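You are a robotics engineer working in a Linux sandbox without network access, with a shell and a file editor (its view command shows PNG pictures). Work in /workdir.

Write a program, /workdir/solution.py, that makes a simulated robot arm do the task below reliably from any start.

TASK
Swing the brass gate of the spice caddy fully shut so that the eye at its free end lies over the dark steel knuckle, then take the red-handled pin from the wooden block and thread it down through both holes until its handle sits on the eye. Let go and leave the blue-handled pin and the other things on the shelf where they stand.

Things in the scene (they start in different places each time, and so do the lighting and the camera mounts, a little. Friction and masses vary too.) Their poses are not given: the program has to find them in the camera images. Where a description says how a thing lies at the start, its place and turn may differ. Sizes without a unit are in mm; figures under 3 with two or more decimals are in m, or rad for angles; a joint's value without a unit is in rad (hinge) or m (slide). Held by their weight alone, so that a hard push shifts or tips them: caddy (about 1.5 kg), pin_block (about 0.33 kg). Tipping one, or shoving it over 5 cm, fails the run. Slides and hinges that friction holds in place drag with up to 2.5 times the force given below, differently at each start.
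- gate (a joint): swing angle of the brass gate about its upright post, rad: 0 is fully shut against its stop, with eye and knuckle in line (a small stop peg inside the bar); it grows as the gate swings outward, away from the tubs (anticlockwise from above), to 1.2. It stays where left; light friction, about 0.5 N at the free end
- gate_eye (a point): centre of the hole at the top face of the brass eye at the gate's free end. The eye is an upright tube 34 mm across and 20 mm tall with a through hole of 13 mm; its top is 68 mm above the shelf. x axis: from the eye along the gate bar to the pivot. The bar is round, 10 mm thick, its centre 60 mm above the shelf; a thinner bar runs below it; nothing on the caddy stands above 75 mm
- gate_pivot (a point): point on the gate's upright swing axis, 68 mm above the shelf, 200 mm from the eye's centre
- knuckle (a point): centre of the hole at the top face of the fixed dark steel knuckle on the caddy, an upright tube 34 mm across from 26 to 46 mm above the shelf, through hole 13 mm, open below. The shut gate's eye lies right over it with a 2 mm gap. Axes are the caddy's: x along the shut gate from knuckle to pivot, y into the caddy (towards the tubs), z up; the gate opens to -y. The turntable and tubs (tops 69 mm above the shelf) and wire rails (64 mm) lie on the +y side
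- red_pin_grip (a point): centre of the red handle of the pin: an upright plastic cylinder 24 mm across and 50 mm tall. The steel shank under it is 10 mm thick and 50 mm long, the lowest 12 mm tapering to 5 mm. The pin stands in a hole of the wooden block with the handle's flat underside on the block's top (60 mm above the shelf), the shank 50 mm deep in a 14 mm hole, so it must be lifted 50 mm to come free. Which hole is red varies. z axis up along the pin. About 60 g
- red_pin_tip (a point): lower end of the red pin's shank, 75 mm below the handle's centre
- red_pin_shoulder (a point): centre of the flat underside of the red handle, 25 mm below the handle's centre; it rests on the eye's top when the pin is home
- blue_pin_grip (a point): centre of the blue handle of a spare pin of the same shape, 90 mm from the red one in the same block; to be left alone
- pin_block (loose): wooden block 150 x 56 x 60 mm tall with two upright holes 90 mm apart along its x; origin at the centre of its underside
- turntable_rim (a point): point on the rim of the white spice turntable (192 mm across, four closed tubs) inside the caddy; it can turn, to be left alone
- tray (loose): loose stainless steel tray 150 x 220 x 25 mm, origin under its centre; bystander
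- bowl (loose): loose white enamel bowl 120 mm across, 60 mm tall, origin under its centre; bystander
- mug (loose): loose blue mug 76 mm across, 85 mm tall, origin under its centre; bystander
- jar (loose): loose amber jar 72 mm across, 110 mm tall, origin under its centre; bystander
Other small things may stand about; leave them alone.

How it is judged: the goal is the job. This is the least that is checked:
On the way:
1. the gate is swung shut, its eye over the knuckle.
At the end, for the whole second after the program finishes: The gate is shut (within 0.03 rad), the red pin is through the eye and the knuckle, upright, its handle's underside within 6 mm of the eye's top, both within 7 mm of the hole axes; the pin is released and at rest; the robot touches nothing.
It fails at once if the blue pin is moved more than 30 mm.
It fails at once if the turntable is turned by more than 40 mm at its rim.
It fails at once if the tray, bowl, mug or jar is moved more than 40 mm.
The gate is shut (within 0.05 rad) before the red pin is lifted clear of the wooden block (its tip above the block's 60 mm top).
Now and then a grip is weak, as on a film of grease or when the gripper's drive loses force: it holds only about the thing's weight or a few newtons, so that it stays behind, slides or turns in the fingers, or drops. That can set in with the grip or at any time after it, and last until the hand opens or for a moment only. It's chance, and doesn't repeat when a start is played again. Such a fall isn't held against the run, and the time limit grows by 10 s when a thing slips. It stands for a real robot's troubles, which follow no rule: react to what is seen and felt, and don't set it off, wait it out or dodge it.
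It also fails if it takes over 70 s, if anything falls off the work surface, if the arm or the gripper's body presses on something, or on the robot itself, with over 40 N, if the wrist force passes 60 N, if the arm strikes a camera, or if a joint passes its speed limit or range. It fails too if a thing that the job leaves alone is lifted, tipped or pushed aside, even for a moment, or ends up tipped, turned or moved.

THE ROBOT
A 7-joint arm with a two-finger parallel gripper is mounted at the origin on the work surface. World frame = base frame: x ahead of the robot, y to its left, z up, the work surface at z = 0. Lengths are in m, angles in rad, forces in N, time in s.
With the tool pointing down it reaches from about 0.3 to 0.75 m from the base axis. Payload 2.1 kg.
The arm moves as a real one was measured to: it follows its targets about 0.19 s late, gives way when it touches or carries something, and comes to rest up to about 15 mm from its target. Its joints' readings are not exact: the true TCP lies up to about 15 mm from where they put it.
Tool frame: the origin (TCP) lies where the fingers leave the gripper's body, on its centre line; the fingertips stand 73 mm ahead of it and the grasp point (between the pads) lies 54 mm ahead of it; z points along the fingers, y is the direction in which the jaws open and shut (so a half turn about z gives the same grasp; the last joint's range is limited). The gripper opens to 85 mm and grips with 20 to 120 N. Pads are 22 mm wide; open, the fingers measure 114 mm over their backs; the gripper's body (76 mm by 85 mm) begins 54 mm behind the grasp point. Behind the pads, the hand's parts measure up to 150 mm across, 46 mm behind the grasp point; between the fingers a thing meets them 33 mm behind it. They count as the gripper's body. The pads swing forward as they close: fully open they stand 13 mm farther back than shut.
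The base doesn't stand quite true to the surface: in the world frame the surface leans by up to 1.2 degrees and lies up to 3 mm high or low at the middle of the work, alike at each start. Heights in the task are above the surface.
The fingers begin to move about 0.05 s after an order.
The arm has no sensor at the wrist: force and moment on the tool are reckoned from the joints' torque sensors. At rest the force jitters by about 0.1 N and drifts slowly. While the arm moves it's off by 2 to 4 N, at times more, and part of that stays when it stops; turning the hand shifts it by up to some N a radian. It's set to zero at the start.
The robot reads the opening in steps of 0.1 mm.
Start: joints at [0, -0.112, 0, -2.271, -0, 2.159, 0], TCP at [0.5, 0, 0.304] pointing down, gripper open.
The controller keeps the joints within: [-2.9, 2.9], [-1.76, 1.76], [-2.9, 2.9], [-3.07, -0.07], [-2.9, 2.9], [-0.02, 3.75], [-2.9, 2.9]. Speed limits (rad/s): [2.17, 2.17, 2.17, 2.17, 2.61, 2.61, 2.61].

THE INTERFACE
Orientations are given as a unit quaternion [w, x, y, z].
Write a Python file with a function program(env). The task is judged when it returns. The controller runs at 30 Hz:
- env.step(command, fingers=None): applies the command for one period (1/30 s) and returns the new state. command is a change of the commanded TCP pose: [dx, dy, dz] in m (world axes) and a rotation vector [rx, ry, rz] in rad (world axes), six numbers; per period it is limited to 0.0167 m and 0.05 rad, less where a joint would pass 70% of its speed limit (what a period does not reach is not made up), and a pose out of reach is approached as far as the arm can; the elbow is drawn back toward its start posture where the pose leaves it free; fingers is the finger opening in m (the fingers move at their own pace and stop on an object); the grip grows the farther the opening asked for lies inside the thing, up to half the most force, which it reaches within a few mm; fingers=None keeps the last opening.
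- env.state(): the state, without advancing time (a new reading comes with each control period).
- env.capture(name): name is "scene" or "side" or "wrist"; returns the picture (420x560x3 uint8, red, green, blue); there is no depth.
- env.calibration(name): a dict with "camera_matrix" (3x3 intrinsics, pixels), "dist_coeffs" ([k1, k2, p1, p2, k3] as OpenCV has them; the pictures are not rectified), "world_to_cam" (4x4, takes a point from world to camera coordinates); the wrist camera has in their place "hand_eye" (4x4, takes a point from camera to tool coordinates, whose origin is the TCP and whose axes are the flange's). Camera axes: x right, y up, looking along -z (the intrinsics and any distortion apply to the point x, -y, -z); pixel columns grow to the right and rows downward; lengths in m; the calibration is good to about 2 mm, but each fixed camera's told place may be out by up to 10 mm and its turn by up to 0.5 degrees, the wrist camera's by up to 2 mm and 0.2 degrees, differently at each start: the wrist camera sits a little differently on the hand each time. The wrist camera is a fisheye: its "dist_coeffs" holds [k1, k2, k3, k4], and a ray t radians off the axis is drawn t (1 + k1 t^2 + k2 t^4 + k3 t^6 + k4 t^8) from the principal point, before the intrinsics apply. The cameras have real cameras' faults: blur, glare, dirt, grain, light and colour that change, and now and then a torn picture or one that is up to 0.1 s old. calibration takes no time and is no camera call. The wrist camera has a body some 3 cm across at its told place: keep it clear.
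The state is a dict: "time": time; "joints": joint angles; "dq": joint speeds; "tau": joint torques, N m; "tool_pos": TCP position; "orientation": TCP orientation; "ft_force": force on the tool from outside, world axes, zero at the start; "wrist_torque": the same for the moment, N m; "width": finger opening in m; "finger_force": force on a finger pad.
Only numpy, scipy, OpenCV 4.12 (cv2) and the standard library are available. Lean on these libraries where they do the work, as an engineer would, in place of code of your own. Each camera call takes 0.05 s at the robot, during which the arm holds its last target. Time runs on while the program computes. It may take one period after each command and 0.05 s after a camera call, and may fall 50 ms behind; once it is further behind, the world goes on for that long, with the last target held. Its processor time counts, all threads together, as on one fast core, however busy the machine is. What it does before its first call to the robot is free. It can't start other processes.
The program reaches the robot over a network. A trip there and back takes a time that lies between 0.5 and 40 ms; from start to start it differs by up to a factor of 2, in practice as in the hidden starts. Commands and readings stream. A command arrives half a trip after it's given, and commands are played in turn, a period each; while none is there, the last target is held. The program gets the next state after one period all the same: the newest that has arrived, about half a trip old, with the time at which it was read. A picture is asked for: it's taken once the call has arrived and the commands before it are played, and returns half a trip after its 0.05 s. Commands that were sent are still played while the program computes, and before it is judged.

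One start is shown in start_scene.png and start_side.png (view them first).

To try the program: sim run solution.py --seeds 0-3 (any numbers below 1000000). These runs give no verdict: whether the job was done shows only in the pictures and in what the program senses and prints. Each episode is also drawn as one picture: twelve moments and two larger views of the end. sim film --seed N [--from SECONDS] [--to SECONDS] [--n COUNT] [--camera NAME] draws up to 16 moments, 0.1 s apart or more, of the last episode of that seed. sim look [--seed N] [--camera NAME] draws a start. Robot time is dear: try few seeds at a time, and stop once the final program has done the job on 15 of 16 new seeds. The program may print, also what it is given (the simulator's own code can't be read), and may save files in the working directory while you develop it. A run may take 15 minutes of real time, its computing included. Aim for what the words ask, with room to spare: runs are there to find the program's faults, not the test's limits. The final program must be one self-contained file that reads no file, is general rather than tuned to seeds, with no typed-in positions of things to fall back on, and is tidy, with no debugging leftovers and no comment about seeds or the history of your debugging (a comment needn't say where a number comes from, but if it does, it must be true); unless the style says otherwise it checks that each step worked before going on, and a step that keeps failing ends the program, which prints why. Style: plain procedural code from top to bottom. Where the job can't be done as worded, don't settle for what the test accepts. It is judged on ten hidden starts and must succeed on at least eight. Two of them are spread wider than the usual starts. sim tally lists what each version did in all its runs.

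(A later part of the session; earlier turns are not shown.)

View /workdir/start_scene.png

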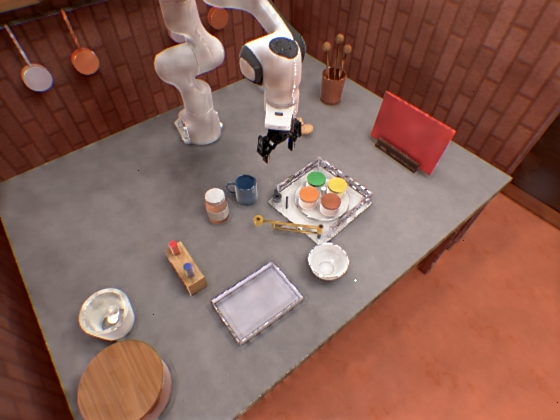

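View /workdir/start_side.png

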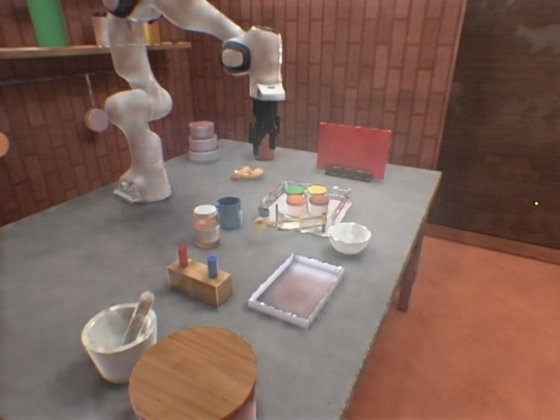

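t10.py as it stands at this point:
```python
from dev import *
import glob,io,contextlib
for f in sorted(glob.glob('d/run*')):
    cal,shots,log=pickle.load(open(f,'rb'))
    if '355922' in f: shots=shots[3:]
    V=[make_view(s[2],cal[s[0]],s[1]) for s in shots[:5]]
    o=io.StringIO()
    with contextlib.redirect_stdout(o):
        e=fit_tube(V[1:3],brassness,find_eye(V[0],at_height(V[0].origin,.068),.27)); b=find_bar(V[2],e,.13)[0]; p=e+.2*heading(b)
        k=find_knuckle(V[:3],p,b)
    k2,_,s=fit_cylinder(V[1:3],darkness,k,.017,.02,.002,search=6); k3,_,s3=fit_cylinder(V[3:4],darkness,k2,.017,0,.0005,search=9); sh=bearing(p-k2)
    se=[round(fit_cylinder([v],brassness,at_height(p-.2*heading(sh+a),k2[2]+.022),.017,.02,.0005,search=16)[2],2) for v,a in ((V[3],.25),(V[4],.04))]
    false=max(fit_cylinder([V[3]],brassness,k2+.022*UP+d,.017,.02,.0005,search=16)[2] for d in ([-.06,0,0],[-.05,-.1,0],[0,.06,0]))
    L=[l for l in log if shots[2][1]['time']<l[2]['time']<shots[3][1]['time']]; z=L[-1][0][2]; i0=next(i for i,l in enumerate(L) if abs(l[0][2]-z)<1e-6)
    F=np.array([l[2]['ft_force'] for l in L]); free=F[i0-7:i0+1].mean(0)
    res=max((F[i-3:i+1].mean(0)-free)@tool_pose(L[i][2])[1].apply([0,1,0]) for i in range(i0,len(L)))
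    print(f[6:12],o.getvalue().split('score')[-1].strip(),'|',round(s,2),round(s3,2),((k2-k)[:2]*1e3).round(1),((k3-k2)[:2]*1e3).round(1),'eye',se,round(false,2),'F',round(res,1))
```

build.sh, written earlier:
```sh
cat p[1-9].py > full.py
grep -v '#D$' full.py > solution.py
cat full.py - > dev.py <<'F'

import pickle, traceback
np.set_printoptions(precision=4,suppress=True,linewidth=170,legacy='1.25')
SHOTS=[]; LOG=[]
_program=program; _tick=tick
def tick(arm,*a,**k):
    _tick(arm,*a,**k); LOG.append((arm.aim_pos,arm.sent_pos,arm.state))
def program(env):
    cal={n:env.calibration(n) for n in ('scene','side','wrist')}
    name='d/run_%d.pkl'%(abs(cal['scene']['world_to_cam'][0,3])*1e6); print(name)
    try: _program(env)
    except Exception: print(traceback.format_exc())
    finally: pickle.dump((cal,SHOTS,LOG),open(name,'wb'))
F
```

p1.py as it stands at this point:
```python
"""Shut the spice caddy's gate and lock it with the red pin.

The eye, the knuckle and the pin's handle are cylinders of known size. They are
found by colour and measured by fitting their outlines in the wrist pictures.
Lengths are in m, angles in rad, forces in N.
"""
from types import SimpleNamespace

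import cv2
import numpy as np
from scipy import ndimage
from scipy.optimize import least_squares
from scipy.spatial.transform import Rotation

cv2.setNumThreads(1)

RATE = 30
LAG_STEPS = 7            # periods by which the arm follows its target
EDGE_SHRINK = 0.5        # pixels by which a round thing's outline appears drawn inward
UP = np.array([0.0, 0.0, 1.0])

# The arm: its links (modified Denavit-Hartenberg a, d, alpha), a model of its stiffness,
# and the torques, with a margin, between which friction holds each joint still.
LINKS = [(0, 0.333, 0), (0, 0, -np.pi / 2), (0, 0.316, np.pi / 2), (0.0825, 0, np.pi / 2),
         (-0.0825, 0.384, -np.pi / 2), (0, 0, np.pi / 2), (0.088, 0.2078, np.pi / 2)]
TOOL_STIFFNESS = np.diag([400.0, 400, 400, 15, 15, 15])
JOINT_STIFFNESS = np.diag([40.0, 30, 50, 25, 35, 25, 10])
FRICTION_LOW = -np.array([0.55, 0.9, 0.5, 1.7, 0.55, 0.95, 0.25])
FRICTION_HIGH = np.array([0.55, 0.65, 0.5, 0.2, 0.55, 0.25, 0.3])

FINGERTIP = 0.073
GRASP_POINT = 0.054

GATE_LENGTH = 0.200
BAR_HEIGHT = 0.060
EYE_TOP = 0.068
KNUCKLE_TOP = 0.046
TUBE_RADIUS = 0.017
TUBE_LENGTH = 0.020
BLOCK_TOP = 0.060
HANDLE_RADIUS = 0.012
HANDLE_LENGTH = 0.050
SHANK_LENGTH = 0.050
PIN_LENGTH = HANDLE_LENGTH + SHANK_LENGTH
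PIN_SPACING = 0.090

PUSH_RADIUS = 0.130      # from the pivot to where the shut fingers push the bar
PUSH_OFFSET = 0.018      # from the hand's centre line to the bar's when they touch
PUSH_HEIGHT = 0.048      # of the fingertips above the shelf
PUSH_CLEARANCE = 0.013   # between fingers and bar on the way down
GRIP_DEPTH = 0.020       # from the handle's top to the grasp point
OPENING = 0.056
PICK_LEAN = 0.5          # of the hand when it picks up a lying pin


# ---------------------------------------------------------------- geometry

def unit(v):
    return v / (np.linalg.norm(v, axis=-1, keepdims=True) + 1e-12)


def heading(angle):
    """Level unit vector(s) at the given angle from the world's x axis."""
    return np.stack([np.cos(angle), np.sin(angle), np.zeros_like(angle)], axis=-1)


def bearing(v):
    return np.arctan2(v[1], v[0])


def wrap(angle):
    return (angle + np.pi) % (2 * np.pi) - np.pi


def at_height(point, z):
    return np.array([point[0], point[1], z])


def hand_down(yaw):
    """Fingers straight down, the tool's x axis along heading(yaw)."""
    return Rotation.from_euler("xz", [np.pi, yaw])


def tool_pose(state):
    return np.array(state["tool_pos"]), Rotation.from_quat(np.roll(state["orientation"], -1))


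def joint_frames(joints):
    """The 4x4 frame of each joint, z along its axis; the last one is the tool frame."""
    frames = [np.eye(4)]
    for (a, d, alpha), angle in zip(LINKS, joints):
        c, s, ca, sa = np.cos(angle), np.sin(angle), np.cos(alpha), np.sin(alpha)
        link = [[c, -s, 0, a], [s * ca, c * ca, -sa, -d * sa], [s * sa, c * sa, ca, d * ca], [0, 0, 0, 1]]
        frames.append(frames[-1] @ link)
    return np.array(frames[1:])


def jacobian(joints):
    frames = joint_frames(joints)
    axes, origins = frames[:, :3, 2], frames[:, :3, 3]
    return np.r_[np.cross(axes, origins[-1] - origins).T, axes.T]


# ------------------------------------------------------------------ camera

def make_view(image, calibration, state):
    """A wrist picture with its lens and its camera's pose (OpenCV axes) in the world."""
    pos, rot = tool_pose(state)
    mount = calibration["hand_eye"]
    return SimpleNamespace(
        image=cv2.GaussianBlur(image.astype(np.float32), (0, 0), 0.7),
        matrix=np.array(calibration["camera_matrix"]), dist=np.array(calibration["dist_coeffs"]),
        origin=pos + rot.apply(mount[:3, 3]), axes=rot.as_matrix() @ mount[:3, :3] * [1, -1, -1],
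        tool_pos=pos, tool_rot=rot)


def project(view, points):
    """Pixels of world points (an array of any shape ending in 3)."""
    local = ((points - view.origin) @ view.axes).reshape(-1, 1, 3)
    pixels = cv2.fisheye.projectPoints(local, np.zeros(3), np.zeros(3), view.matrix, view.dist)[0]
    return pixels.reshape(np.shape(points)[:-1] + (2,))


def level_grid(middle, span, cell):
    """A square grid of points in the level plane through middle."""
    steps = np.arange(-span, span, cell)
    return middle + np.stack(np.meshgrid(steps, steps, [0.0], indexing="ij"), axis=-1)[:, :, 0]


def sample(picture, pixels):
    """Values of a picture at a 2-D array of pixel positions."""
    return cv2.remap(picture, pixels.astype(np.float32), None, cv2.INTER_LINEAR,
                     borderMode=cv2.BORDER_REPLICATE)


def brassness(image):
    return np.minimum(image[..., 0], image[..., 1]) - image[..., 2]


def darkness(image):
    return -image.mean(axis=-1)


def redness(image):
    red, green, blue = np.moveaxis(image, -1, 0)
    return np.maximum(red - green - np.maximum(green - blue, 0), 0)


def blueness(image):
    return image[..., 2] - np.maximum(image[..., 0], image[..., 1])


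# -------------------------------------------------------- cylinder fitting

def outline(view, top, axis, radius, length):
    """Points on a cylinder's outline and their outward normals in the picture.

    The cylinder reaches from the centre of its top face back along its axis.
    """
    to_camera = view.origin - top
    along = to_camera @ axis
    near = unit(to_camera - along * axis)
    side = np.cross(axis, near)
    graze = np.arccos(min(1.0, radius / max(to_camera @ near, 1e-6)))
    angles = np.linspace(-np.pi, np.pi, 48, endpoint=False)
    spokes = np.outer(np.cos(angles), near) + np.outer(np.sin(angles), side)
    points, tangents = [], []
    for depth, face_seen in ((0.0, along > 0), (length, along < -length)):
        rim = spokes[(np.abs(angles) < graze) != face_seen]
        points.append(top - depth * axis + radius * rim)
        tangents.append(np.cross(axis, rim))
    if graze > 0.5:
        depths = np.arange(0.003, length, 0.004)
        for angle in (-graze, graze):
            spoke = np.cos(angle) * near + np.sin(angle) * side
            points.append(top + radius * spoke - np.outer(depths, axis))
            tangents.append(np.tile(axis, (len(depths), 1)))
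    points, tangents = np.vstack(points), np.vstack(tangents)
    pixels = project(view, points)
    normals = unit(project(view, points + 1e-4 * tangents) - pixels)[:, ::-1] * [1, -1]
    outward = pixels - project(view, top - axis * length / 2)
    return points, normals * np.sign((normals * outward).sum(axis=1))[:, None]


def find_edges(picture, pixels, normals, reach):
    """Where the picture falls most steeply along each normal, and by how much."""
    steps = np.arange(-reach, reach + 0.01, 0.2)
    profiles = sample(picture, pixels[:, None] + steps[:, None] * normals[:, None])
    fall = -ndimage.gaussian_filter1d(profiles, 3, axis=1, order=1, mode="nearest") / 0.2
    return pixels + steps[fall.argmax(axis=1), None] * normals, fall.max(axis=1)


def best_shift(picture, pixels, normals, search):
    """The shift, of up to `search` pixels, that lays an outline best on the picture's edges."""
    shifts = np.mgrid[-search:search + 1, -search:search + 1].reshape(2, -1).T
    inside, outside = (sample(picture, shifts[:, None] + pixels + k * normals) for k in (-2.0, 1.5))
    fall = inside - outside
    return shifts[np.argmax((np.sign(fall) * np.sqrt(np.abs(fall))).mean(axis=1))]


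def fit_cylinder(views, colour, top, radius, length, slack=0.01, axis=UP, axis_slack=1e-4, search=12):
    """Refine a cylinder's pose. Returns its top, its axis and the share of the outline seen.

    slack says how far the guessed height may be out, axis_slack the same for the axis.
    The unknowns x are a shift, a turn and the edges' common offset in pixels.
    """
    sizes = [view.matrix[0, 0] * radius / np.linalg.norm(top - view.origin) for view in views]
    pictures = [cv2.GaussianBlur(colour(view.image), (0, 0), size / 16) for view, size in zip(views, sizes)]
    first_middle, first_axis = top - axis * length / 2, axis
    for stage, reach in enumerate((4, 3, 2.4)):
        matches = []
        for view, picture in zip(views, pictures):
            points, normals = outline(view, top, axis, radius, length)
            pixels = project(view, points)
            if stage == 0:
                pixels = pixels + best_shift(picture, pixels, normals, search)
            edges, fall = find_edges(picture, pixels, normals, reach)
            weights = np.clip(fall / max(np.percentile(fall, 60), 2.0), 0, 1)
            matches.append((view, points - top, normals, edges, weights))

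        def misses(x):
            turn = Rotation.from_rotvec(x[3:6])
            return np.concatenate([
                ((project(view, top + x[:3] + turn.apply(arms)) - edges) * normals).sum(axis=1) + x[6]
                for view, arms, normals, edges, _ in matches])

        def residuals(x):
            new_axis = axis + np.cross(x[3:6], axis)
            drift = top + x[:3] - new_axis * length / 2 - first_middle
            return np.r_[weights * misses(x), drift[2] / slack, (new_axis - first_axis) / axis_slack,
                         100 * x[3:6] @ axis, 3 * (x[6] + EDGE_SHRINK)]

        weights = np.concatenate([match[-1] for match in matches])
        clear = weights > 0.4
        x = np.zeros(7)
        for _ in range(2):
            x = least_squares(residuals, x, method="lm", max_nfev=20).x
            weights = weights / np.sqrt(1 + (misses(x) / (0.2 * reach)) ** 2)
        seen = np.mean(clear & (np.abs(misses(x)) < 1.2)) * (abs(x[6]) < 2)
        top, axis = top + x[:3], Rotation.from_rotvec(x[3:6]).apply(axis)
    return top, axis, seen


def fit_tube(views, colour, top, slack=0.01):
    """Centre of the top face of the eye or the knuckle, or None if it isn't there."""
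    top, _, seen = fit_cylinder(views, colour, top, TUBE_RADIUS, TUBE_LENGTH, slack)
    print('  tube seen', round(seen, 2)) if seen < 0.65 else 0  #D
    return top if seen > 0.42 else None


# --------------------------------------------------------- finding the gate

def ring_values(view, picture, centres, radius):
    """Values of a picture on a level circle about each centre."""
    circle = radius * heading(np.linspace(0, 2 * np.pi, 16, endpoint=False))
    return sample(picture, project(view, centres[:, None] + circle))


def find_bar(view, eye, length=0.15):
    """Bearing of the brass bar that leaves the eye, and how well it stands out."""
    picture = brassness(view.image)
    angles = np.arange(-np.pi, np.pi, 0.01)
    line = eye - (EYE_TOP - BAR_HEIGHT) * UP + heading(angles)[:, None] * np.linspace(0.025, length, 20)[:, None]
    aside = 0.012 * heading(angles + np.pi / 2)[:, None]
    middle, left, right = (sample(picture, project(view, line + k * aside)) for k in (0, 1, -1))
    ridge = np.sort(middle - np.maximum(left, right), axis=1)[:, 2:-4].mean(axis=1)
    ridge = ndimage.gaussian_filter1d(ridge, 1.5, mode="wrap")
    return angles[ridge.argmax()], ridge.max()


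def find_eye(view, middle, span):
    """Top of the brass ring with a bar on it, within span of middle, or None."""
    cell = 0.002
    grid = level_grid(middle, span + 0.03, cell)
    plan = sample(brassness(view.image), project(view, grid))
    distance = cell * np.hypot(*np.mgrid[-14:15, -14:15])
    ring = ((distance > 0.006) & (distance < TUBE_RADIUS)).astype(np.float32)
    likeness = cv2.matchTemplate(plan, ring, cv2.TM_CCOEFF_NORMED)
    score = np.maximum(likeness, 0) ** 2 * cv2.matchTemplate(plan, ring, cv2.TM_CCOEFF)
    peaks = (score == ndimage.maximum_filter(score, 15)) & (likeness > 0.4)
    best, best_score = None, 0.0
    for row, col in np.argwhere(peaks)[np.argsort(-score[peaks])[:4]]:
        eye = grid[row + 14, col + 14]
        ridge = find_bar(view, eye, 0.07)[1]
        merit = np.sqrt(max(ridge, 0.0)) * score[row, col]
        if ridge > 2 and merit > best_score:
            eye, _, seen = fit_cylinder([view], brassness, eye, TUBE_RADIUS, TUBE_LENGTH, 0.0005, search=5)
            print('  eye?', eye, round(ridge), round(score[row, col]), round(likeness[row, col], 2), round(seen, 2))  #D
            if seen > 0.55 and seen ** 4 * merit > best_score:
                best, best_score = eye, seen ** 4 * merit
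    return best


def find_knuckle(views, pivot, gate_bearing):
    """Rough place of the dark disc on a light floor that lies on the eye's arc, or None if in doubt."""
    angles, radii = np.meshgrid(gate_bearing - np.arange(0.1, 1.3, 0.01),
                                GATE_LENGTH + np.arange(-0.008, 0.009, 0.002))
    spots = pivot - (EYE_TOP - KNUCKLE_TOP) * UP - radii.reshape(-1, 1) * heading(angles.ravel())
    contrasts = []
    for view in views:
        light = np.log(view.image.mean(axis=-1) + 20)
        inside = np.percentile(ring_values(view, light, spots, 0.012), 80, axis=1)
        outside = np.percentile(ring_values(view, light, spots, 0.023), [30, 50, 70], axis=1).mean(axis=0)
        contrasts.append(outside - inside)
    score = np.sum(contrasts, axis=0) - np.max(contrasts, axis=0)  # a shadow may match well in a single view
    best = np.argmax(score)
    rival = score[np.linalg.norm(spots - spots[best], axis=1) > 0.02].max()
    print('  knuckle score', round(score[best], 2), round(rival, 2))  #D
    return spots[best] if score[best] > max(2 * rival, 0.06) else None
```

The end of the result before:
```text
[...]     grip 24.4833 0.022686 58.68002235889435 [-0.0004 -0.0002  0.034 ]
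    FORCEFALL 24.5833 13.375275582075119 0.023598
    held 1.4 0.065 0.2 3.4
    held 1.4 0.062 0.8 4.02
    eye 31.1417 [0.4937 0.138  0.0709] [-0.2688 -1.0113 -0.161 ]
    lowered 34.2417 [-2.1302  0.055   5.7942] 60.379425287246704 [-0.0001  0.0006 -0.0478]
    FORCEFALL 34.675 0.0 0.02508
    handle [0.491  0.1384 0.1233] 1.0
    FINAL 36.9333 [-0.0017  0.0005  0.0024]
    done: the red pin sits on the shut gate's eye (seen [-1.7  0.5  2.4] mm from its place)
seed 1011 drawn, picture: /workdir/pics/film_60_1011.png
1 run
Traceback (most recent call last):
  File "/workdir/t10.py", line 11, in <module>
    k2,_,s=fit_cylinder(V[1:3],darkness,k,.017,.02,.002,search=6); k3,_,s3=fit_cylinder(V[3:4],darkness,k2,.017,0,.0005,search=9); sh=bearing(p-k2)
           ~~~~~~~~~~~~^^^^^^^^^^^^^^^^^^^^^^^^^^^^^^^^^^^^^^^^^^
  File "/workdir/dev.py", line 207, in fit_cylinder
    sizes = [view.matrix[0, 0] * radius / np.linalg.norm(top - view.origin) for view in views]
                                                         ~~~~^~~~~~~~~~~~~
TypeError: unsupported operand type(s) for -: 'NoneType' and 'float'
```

```bash
cd /workdir; cat > t11.py <<'E'
from dev import *
R=[]
for n,k,p in ((335053,[0.4435,0.1313,0.0495],[0.6439,0.1486,0]),(348541,[0.4915,0.1369,0.0451],[0.6862,0.0833,0]),(360091,[0.4475,-0.0343,0.0511],[0.6488,-0.0176,0])):
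    cal,shots,log=pickle.load(open(f'd/run_{n}.pkl','rb')); k=np.array(k); b=bearing(p-k); row=[]
    for s in shots[:3]:
        v=make_view(s[2],cal['wrist'],s[1]); g=k+.018*UP+Rotation.from_euler('z',b).apply(level_grid(np.zeros(3),.1,.0004).reshape(-1,3)).reshape(500,500,3)
        im=np.ascontiguousarray(sample(v.image,project(v,g))[...,::-1]).astype(np.uint8)
        for c in ((250,250),(250+20,250+100)): cv2.circle(im,c,2,(0,255,0),-1)
        row.append(im)
    R.append(np.hstack(row))
cv2.imwrite('m.png',np.vstack(R))
E
python t11.py
```

View /workdir/m.png

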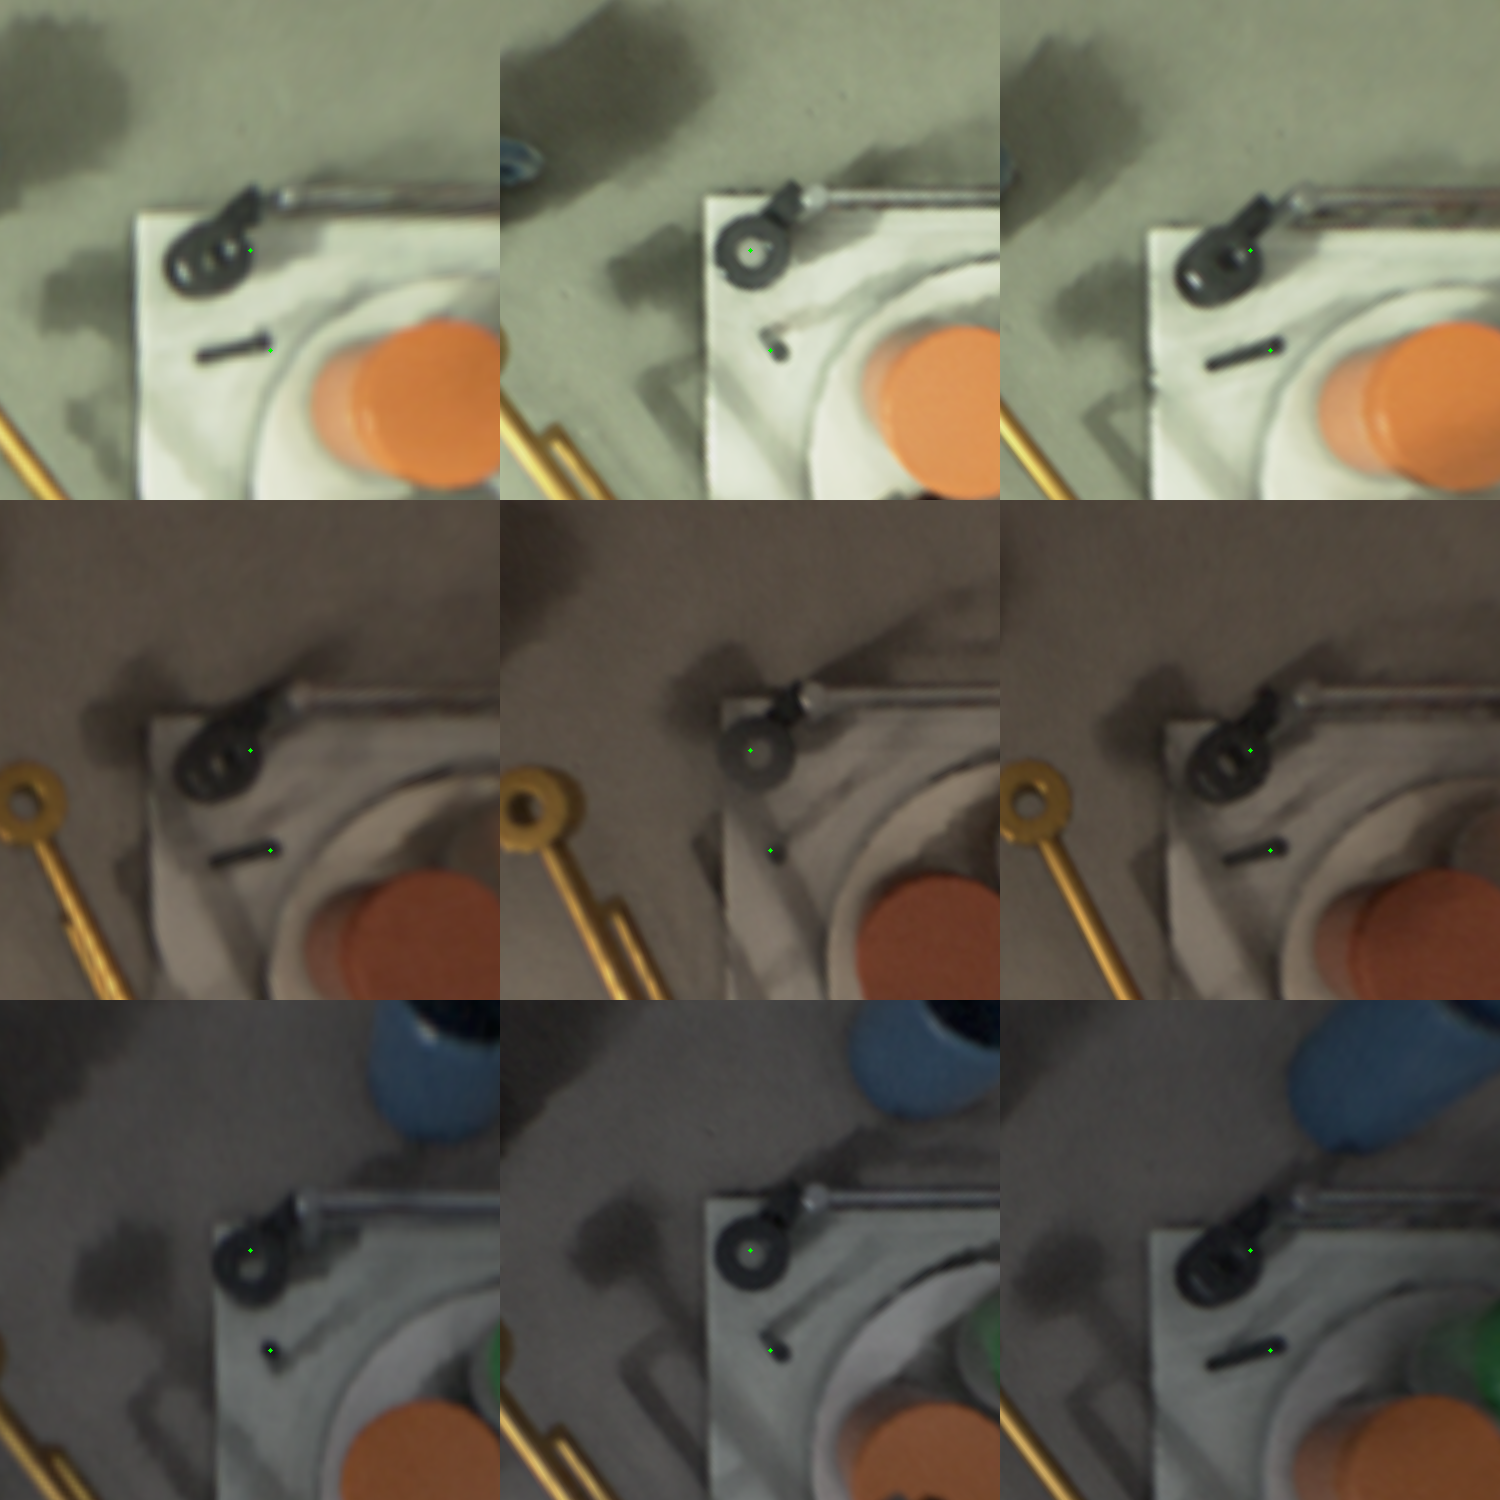

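```bash
cd /workdir; python - <<'E'
s=open('p1.py').read()
a=s.index("def find_knuckle")
s=s[:a]+'''def find_knuckle(views, pivot, gate_bearing):
    """Rough top of the knuckle, or None if in doubt.

    It is the dark disc on the eye's arc that, unlike a shadow, has the stop peg beside it.
    """
    angles, radii = (part.ravel() for part in np.meshgrid(gate_bearing - np.arange(0.1, 1.3, 0.01),
                                                         GATE_LENGTH + np.arange(-0.008, 0.009, 0.002)))
    spots = pivot - (EYE_TOP - KNUCKLE_TOP) * UP - radii[:, None] * heading(angles)
    pegs = spots + PEG_ALONG * heading(angles) + PEG_INSIDE * heading(angles + np.pi / 2)
    pegs = pegs[:, None] + np.outer([-0.01, 0.0, 0.012], UP)
    disc, peg = np.zeros((2, len(spots)))
    for view in views:
        light = np.log(view.image.mean(axis=-1) + 20)
        disc += np.percentile(ring_values(view, light, spots, 0.023), [30, 50, 70], axis=1).mean(axis=0)
        disc -= np.percentile(ring_values(view, light, spots, 0.012), 80, axis=1)
        thin = cv2.morphologyEx(light, cv2.MORPH_BLACKHAT, np.ones((7, 7), np.uint8))
        peg += sample(cv2.dilate(thin, np.ones((5, 5), np.uint8)), project(view, pegs)).min(axis=1)
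    score = np.maximum(disc, 0) * peg
    best = np.argmax(score)
    rival = score[np.linalg.norm(spots - spots[best], axis=1) > 0.02].max()
    print('  knuckle score', round(disc[best], 2), round(score[best] / (rival + 1e-6), 1))  #D
    return spots[best] if disc[best] > 0.1 and score[best] > 1.8 * rival else None
'''
s=s.replace("BLOCK_TOP = 0.060\n","PEG_ALONG = 0.040        # the stop peg from the knuckle, along the shut gate\nPEG_INSIDE = 0.009       # and into the caddy\nBLOCK_TOP = 0.060\n")
open('p1.py','w').write(s)
E
sh build.sh; python t10.py | cut -c1-48 | paste - -
```

```text
297984 1.14 73.2 | 0.72 0.71 [-3.1  1.2] [-2.3  	305746 1.19 201.9 | 0.76 0.69 [-1.   3.7] [-1.6 
315168 0.89 29.1 | 0.69 0.79 [-0.1  1. ] [-2.1  	316959 1.76 160.7 | 0.85 0.35 [0.5 2.8] [-1.8 -3
335053 1.18 14.6 | 0.76 0.48 [0.9 0.8] [-1.5 -1.	335807 0.76 54.6 | 0.55 0.75 [-3.1  2.6] [-0.8  
336440 1.12 2549.6 | 0.69 0.69 [-0.7  2.5] [-1.6	339969 0.9 81.8 | 0.75 0.69 [-1.   1.8] [-2.5  2
340328 0.38 411.8 | 0.68 0.54 [-0.7  3.7] [-1.5 	343074 1.02 79.5 | 0.66 0.71 [-1.7  0.9] [-2.6  
347725 0.95 41.4 | 0.72 0.71 [-1.8  0.6] [-2.  1	348541 1.06 63.3 | 0.78 0.54 [-1.1  3.8] [-0.9  
350515 0.68 35.4 | 0.69 0.67 [-1.4  2.5] [-2.4 -	350813 1.83 55.2 | 0.69 0.71 [-1.9  1.1] [-1.9  
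355922 0.88 18.0 | 0.7 0.85 [0.4 1.7] [-1.5 -0.3	356935 1.23 59.9 | 0.64 0.77 [-1.2  0.6] [-1.8  
358177 1.28 8.8 | 0.71 0.69 [-1.3 -0.6] [-1.4  2	360091 1.49 42.4 | 0.69 0.5 [-2.1  1.1] [-1.7  0
365853 0.8 184.4 | 0.6 0.71 [-0.2  1.5] [-2.8  0	366354 0.82 82.8 | 0.57 0.67 [0.5 0.4] [-2.6  0.
368230 0.36 352.5 | 0.72 0.62 [-1.7  3. ] [-1.3 	368418 1.47 114.4 | 0.77 0.62 [-0.7  0.9] [-2.9 
369887 0.99 13.1 | 0.64 0.71 [-2.4  2.4] [-2.4  	370652 1.19 38.2 | 0.72 0.69 [-1.7  0.3] [-1.2  
371990 0.22 65.5 | 0.8 0.71 [-2.4 -0.1] [-1.4 -0	376236 1.29 30.4 | 0.75 0.71 [-1.8 -0. ] [-1.9  
385720 0.8 43.0 | 0.53 0.71 [-1.2  0.4] [-1.9  1
```

```bash
cd /workdir; awk 'length>120' solution.py; sim run solution.py --seeds 2001-2008 | grep -v -e drawn -e printed; sim run solution.py --seeds 2009-2016 | grep -v -e drawn -e printed; python - <<'E'
import cv2,glob,numpy as np
A=[];B=[]
for s in range(2001,2017):
    im=cv2.imread(glob.glob(f'pics/film_*_{s}.png')[0])
    a=cv2.resize(im[780:1040,720:1060],None,fx=1.45,fy=1.45,interpolation=cv2.INTER_CUBIC); cv2.putText(a,str(s),(5,20),0,.7,(0,255,0),2); A.append(a)
    f,l=im[0:225,0:300],im[450:675,900:1200]
    g=lambda x:cv2.cvtColor(x,cv2.COLOR_BGR2GRAY)
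    B.append(cv2.resize(np.dstack([g(l),g(l),g(f)])[55:200,45:235],None,fx=2.6,fy=2.6,interpolation=cv2.INTER_CUBIC))
for T,n in ((A,'m.png'),(B,'m2.png')): cv2.imwrite(n,np.vstack([np.hstack(T[i:i+4]) for i in range(0,16,4)]))
E
```

View /workdir/m.png

View /workdir/m2.png

```text
seed 2001: ran (38.09 s)
  peaks (forces smoothed over 0.04 s; joint_speed as a share of its limit): {'wrist_N': 8.21, 'joint_speed': 0.5}
    done: the red pin sits on the shut gate's eye (seen [-1.2  1.4  0. ] mm from its place)
seed 2002: ran (39.38 s)
  peaks (forces smoothed over 0.04 s; joint_speed as a share of its limit): {'wrist_N': 7.0, 'joint_speed': 0.35}
    done: the red pin sits on the shut gate's eye (seen [-1.  -0.1  0.2] mm from its place)
seed 2003: ran (40.37 s, 0.11 s of it while the program computed)
  peaks (forces smoothed over 0.04 s; joint_speed as a share of its limit): {'wrist_N': 7.74, 'joint_speed': 0.51}
    done: the red pin sits on the shut gate's eye (seen [-1.   0.8 -0.7] mm from its place)
seed 2004: ran (37.04 s, 0.07 s of it while the program computed)
  peaks (forces smoothed over 0.04 s; joint_speed as a share of its limit): {'wrist_N': 7.01, 'joint_speed': 0.43}
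    done: the red pin sits on the shut gate's eye (seen [-0.3  1.1 -4.1] mm from its place)
seed 2005: ran (38.7 s, 0.06 s of it while the program computed)
  peaks (forces smoothed over 0.04 s; joint_speed as a share of its limit): {'wrist_N': 6.53, 'joint_speed': 0.36}
    done: the red pin sits on the shut gate's eye (seen [-1.   0.2 -0.1] mm from its place)
seed 2006: ran (40.11 s, 0.06 s of it while the program computed)
  peaks (forces smoothed over 0.04 s; joint_speed as a share of its limit): {'wrist_N': 6.75, 'joint_speed': 0.46}
    done: the red pin sits on the shut gate's eye (seen [-0.6  0.3 -0.6] mm from its place)
seed 2007: ran (36.61 s, 0.12 s of it while the program computed)
  peaks (forces smoothed over 0.04 s; joint_speed as a share of its limit): {'wrist_N': 5.98, 'joint_speed': 0.42}
    done: the red pin sits on the shut gate's eye (seen [ 0.3  0.6 -2.7] mm from its place)
seed 2008: ran (37.63 s, 0.12 s of it while the program computed)
  peaks (forces smoothed over 0.04 s; joint_speed as a share of its limit): {'wrist_N': 6.83, 'joint_speed': 0.58}
    done: the red pin sits on the shut gate's eye (seen [ 0.4  0.4 -1.8] mm from its place)
8 run
seed 2009: ran (37.58 s, 0.11 s of it while the program computed)
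  peaks (forces smoothed over 0.04 s; joint_speed as a share of its limit): {'wrist_N': 6.95, 'joint_speed': 0.37}
    done: the red pin sits on the shut gate's eye (seen [-1.2  0.1  0.3] mm from its place)
seed 2010: ran (40.12 s, 0.17 s of it while the program computed)
  peaks (forces smoothed over 0.04 s; joint_speed as a share of its limit): {'wrist_N': 6.82, 'joint_speed': 0.45}
    done: the red pin sits on the shut gate's eye (seen [ 0.7  0.5 -0.9] mm from its place)
seed 2011: ran (37.49 s, 0.15 s of it while the program computed)
  peaks (forces smoothed over 0.04 s; joint_speed as a share of its limit): {'wrist_N': 7.4, 'joint_speed': 0.42}
    done: the red pin sits on the shut gate's eye (seen [-1.3  1.  -0.8] mm from its place)
seed 2012: ran (39.71 s, 0.08 s of it while the program computed)
  peaks (forces smoothed over 0.04 s; joint_speed as a share of its limit): {'wrist_N': 6.91, 'joint_speed': 0.38}
    done: the red pin sits on the shut gate's eye (seen [-0.4  0.1 -2. ] mm from its place)
seed 2013: ran (37.28 s, 0.07 s of it while the program computed)
  peaks (forces smoothed over 0.04 s; joint_speed as a share of its limit): {'wrist_N': 6.48, 'joint_speed': 0.44}
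    done: the red pin sits on the shut gate's eye (seen [-0.4  2.  -3.7] mm from its place)
seed 2014: ran (39.37 s, 0.12 s of it while the program computed)
  peaks (forces smoothed over 0.04 s; joint_speed as a share of its limit): {'wrist_N': 7.7, 'joint_speed': 0.36}
    done: the red pin sits on the shut gate's eye (seen [-0.8  0.1 -2.4] mm from its place)
seed 2015: ran (45.01 s)
  peaks (forces smoothed over 0.04 s; joint_speed as a share of its limit): {'wrist_N': 6.82, 'joint_speed': 0.58}
    the grip did not hold; gripping again
    done: the red pin sits on the shut gate's eye (seen [-0.1  0.3 -1. ] mm from its place)
seed 2016: ran (43.61 s, 0.13 s of it while the program computed)
  peaks (forces smoothed over 0.04 s; joint_speed as a share of its limit): {'wrist_N': 10.76, 'joint_speed': 0.36}
    the grip did not hold; gripping again
    done: the red pin sits on the shut gate's eye (seen [-1.2  0.2  1.3] mm from its place)
8 run
```

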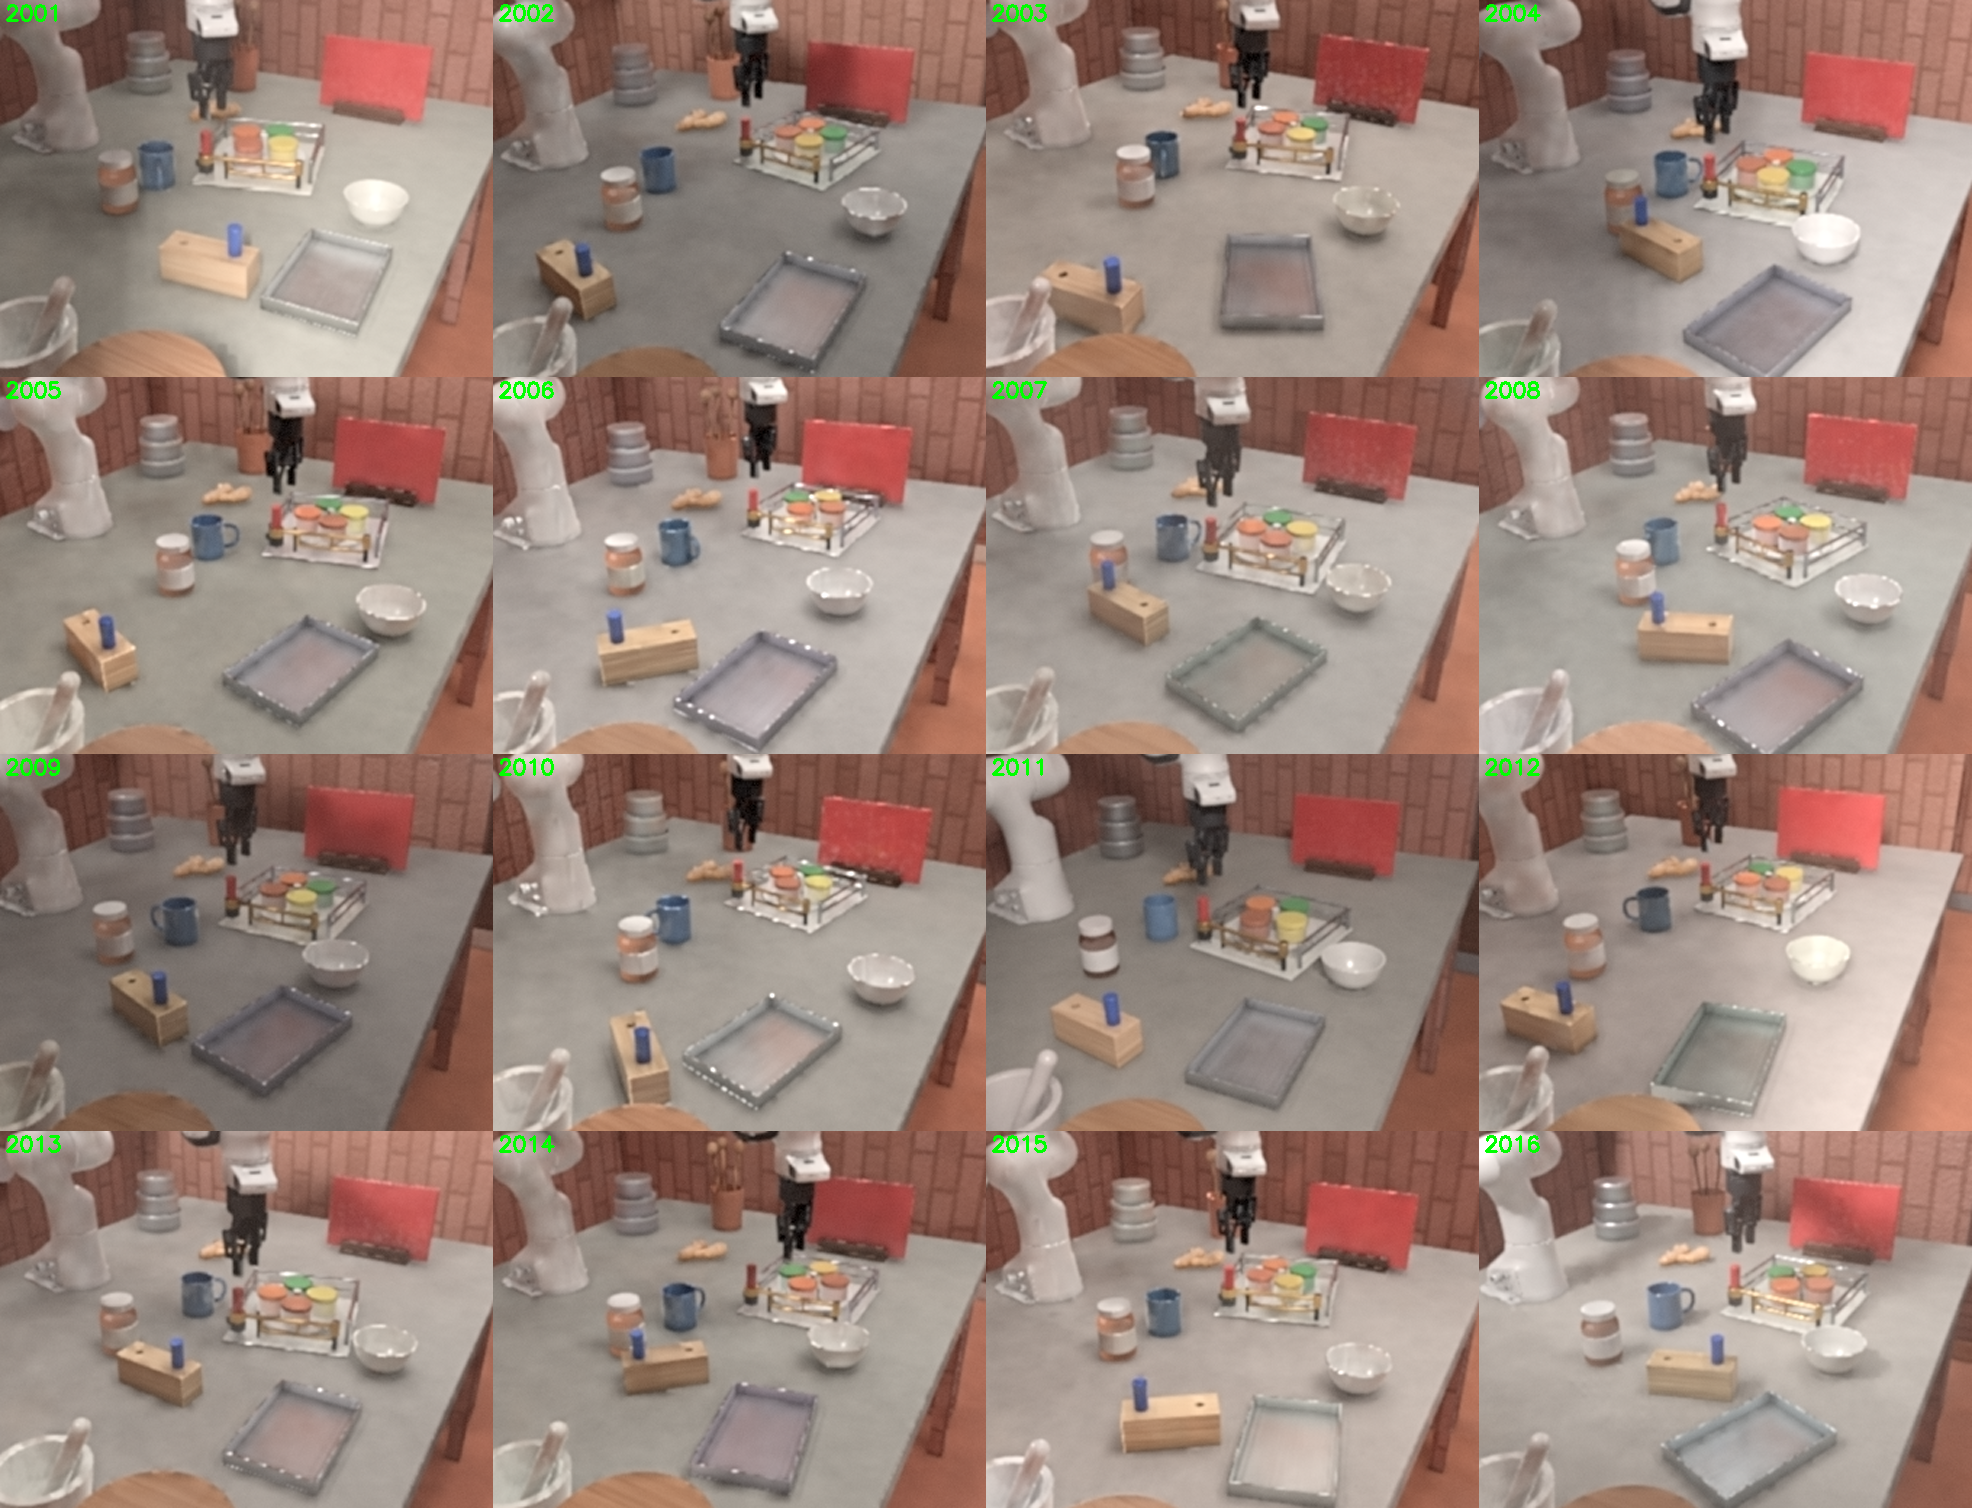

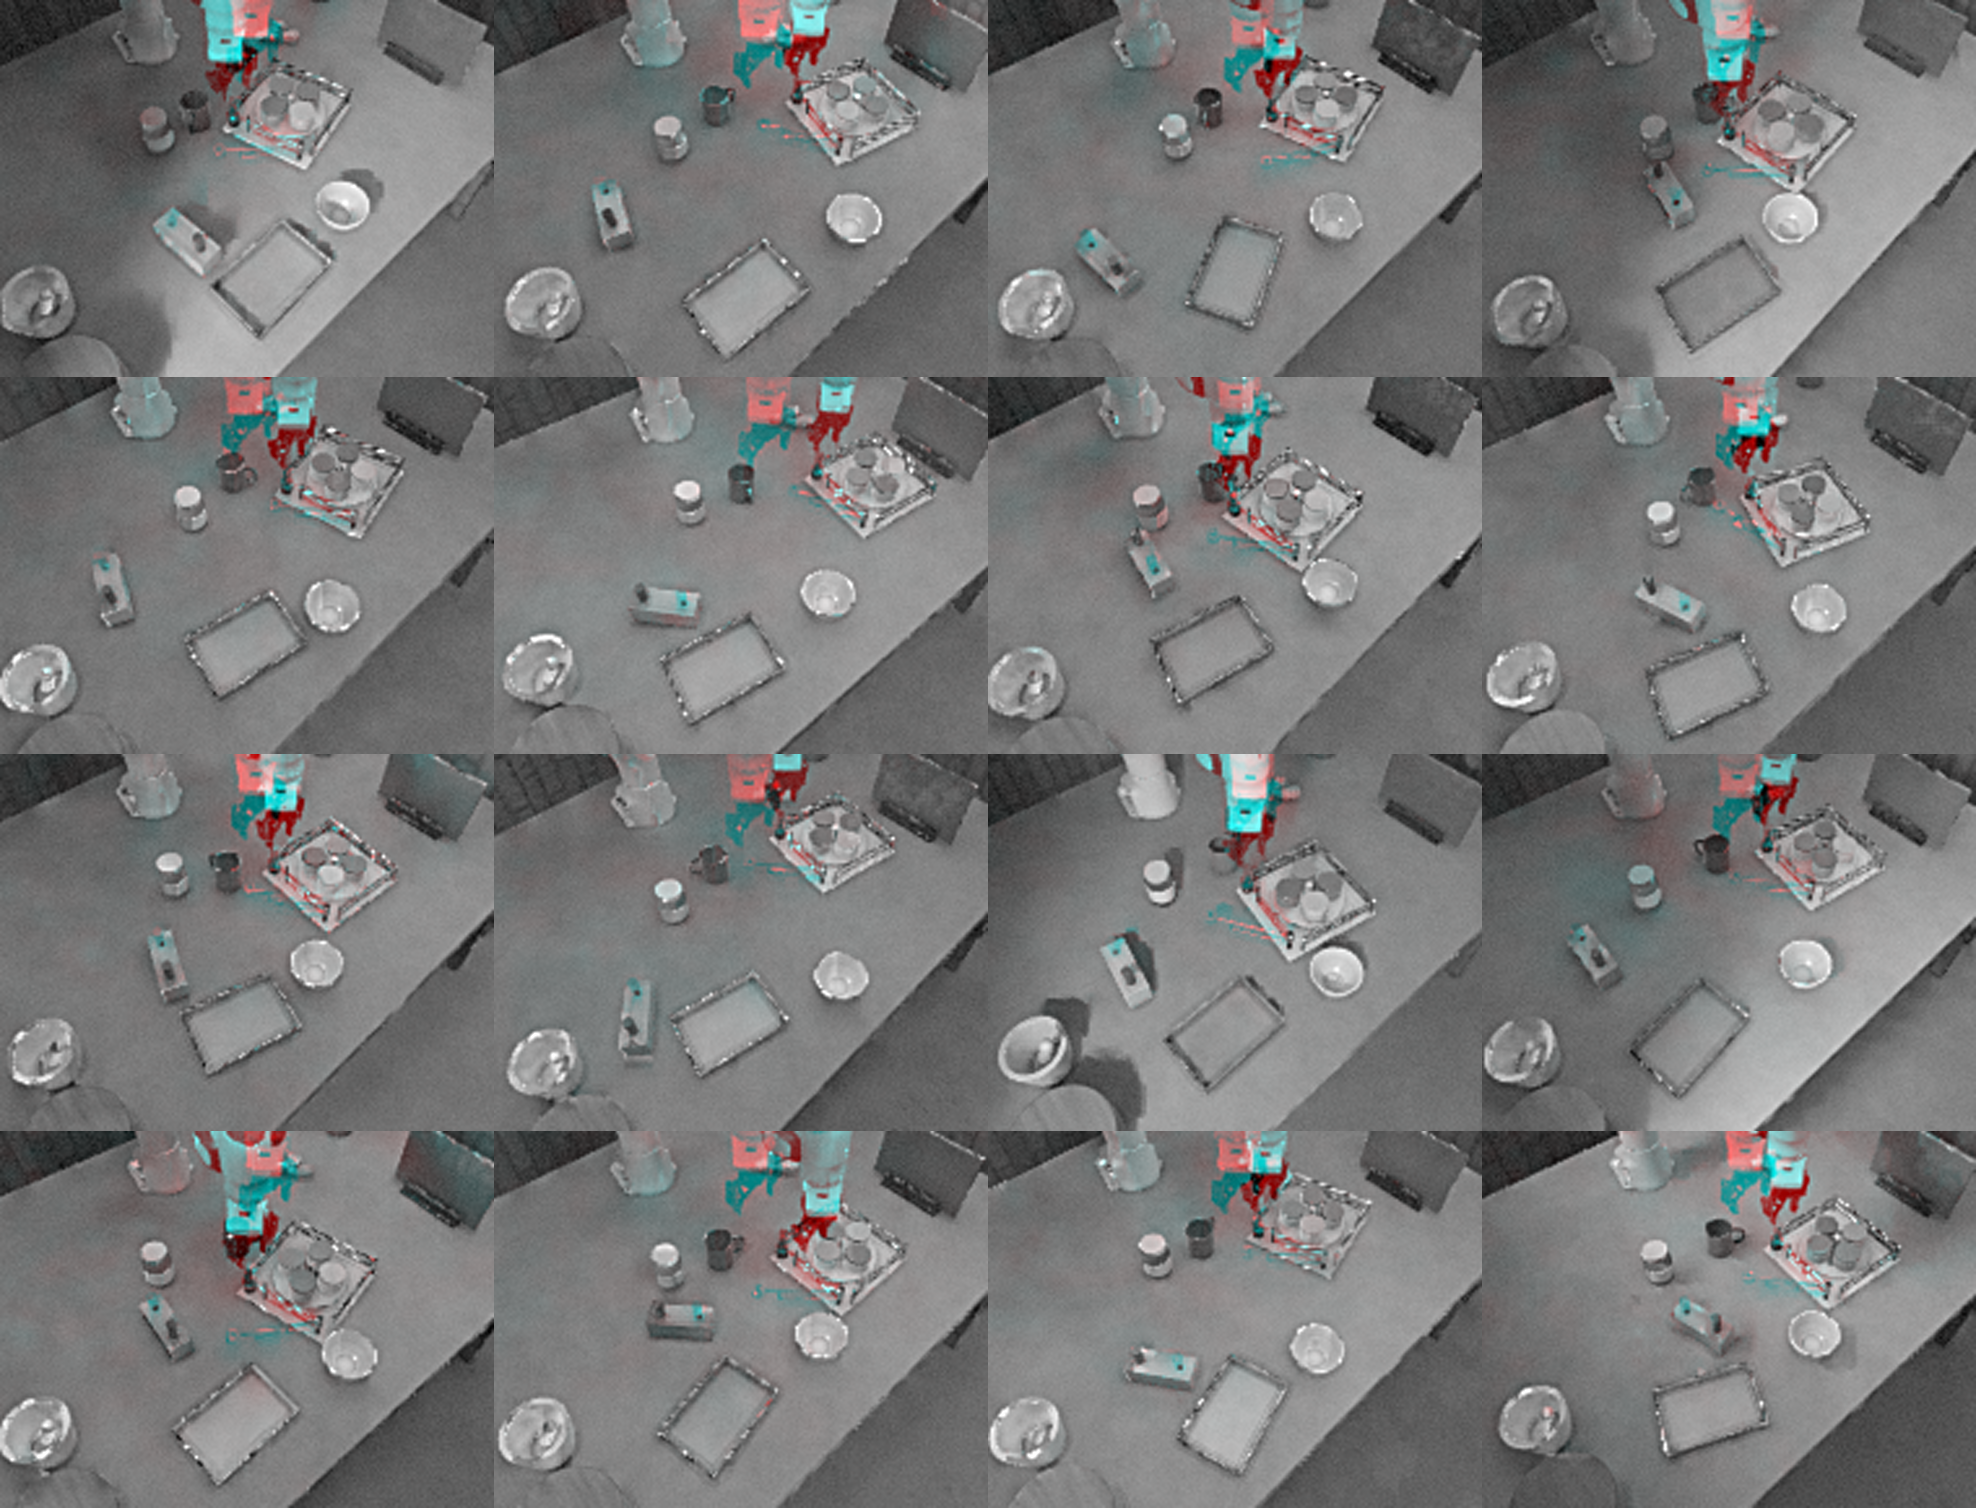

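```bash
cd /workdir && sim tally 2>&1 | tail -60; python3 -m py_compile solution.py && wc -l solution.py; grep -nEi 'seed|debug|open\(|imwrite|imread|np\.(save|load)|#D' solution.py
```

```text
versions 1-8: 20 runs
version 9, dev.py: 4 runs, on seeds 9-12; peak wrist force 9 N, highest fall 0 mm, largest shift of a thing to be left alone 2 mm
version 10, drop.py: 3 runs, on seeds 12-14; peak wrist force 14 N, highest fall 116 mm, largest shift of a thing to be left alone 1 mm
version 11, dev.py: 6 runs, on seeds 22,28,31,34,46,50; peak wrist force 10 N, highest fall 0 mm, largest shift of a thing to be left alone 0 mm
version 12, drop.py: 2 runs, on seeds 15-16; peak wrist force 6 N, highest fall 56 mm, largest shift of a thing to be left alone 8 mm
version 13, drop.py: 1 runs, on seeds 1; peak wrist force 9 N, highest fall 118 mm, largest shift of a thing to be left alone 0 mm
version 14, drop.py: 1 runs, on seeds 17; peak wrist force 7 N, highest fall 0 mm, largest shift of a thing to be left alone 0 mm
version 15, drop.py: 2 runs, on seeds 4-5; peak wrist force 8 N, highest fall 126 mm, largest shift of a thing to be left alone 0 mm
version 16, solution.py: 16 runs, on seeds 1001-1016; peak wrist force 11 N, highest fall 3 mm, largest shift of a thing to be left alone 118 mm
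version 17, probe.py: 3 runs, on seeds 1011,1013,1016; peak wrist force 2 N, highest fall 0 mm, largest shift of a thing to be left alone 0 mm
version 18, probe.py: 1 runs, on seeds 1013; peak wrist force 3 N, highest fall 0 mm, largest shift of a thing to be left alone 0 mm
version 19, dev.py: 1 runs, on seeds 1011; peak wrist force 7 N, highest fall 0 mm, largest shift of a thing to be left alone 0 mm
version 20, solution.py as it stands: 16 runs, on seeds 2001-2016; peak wrist force 11 N, highest fall 0 mm, largest shift of a thing to be left alone 3 mm
925 solution.py
```

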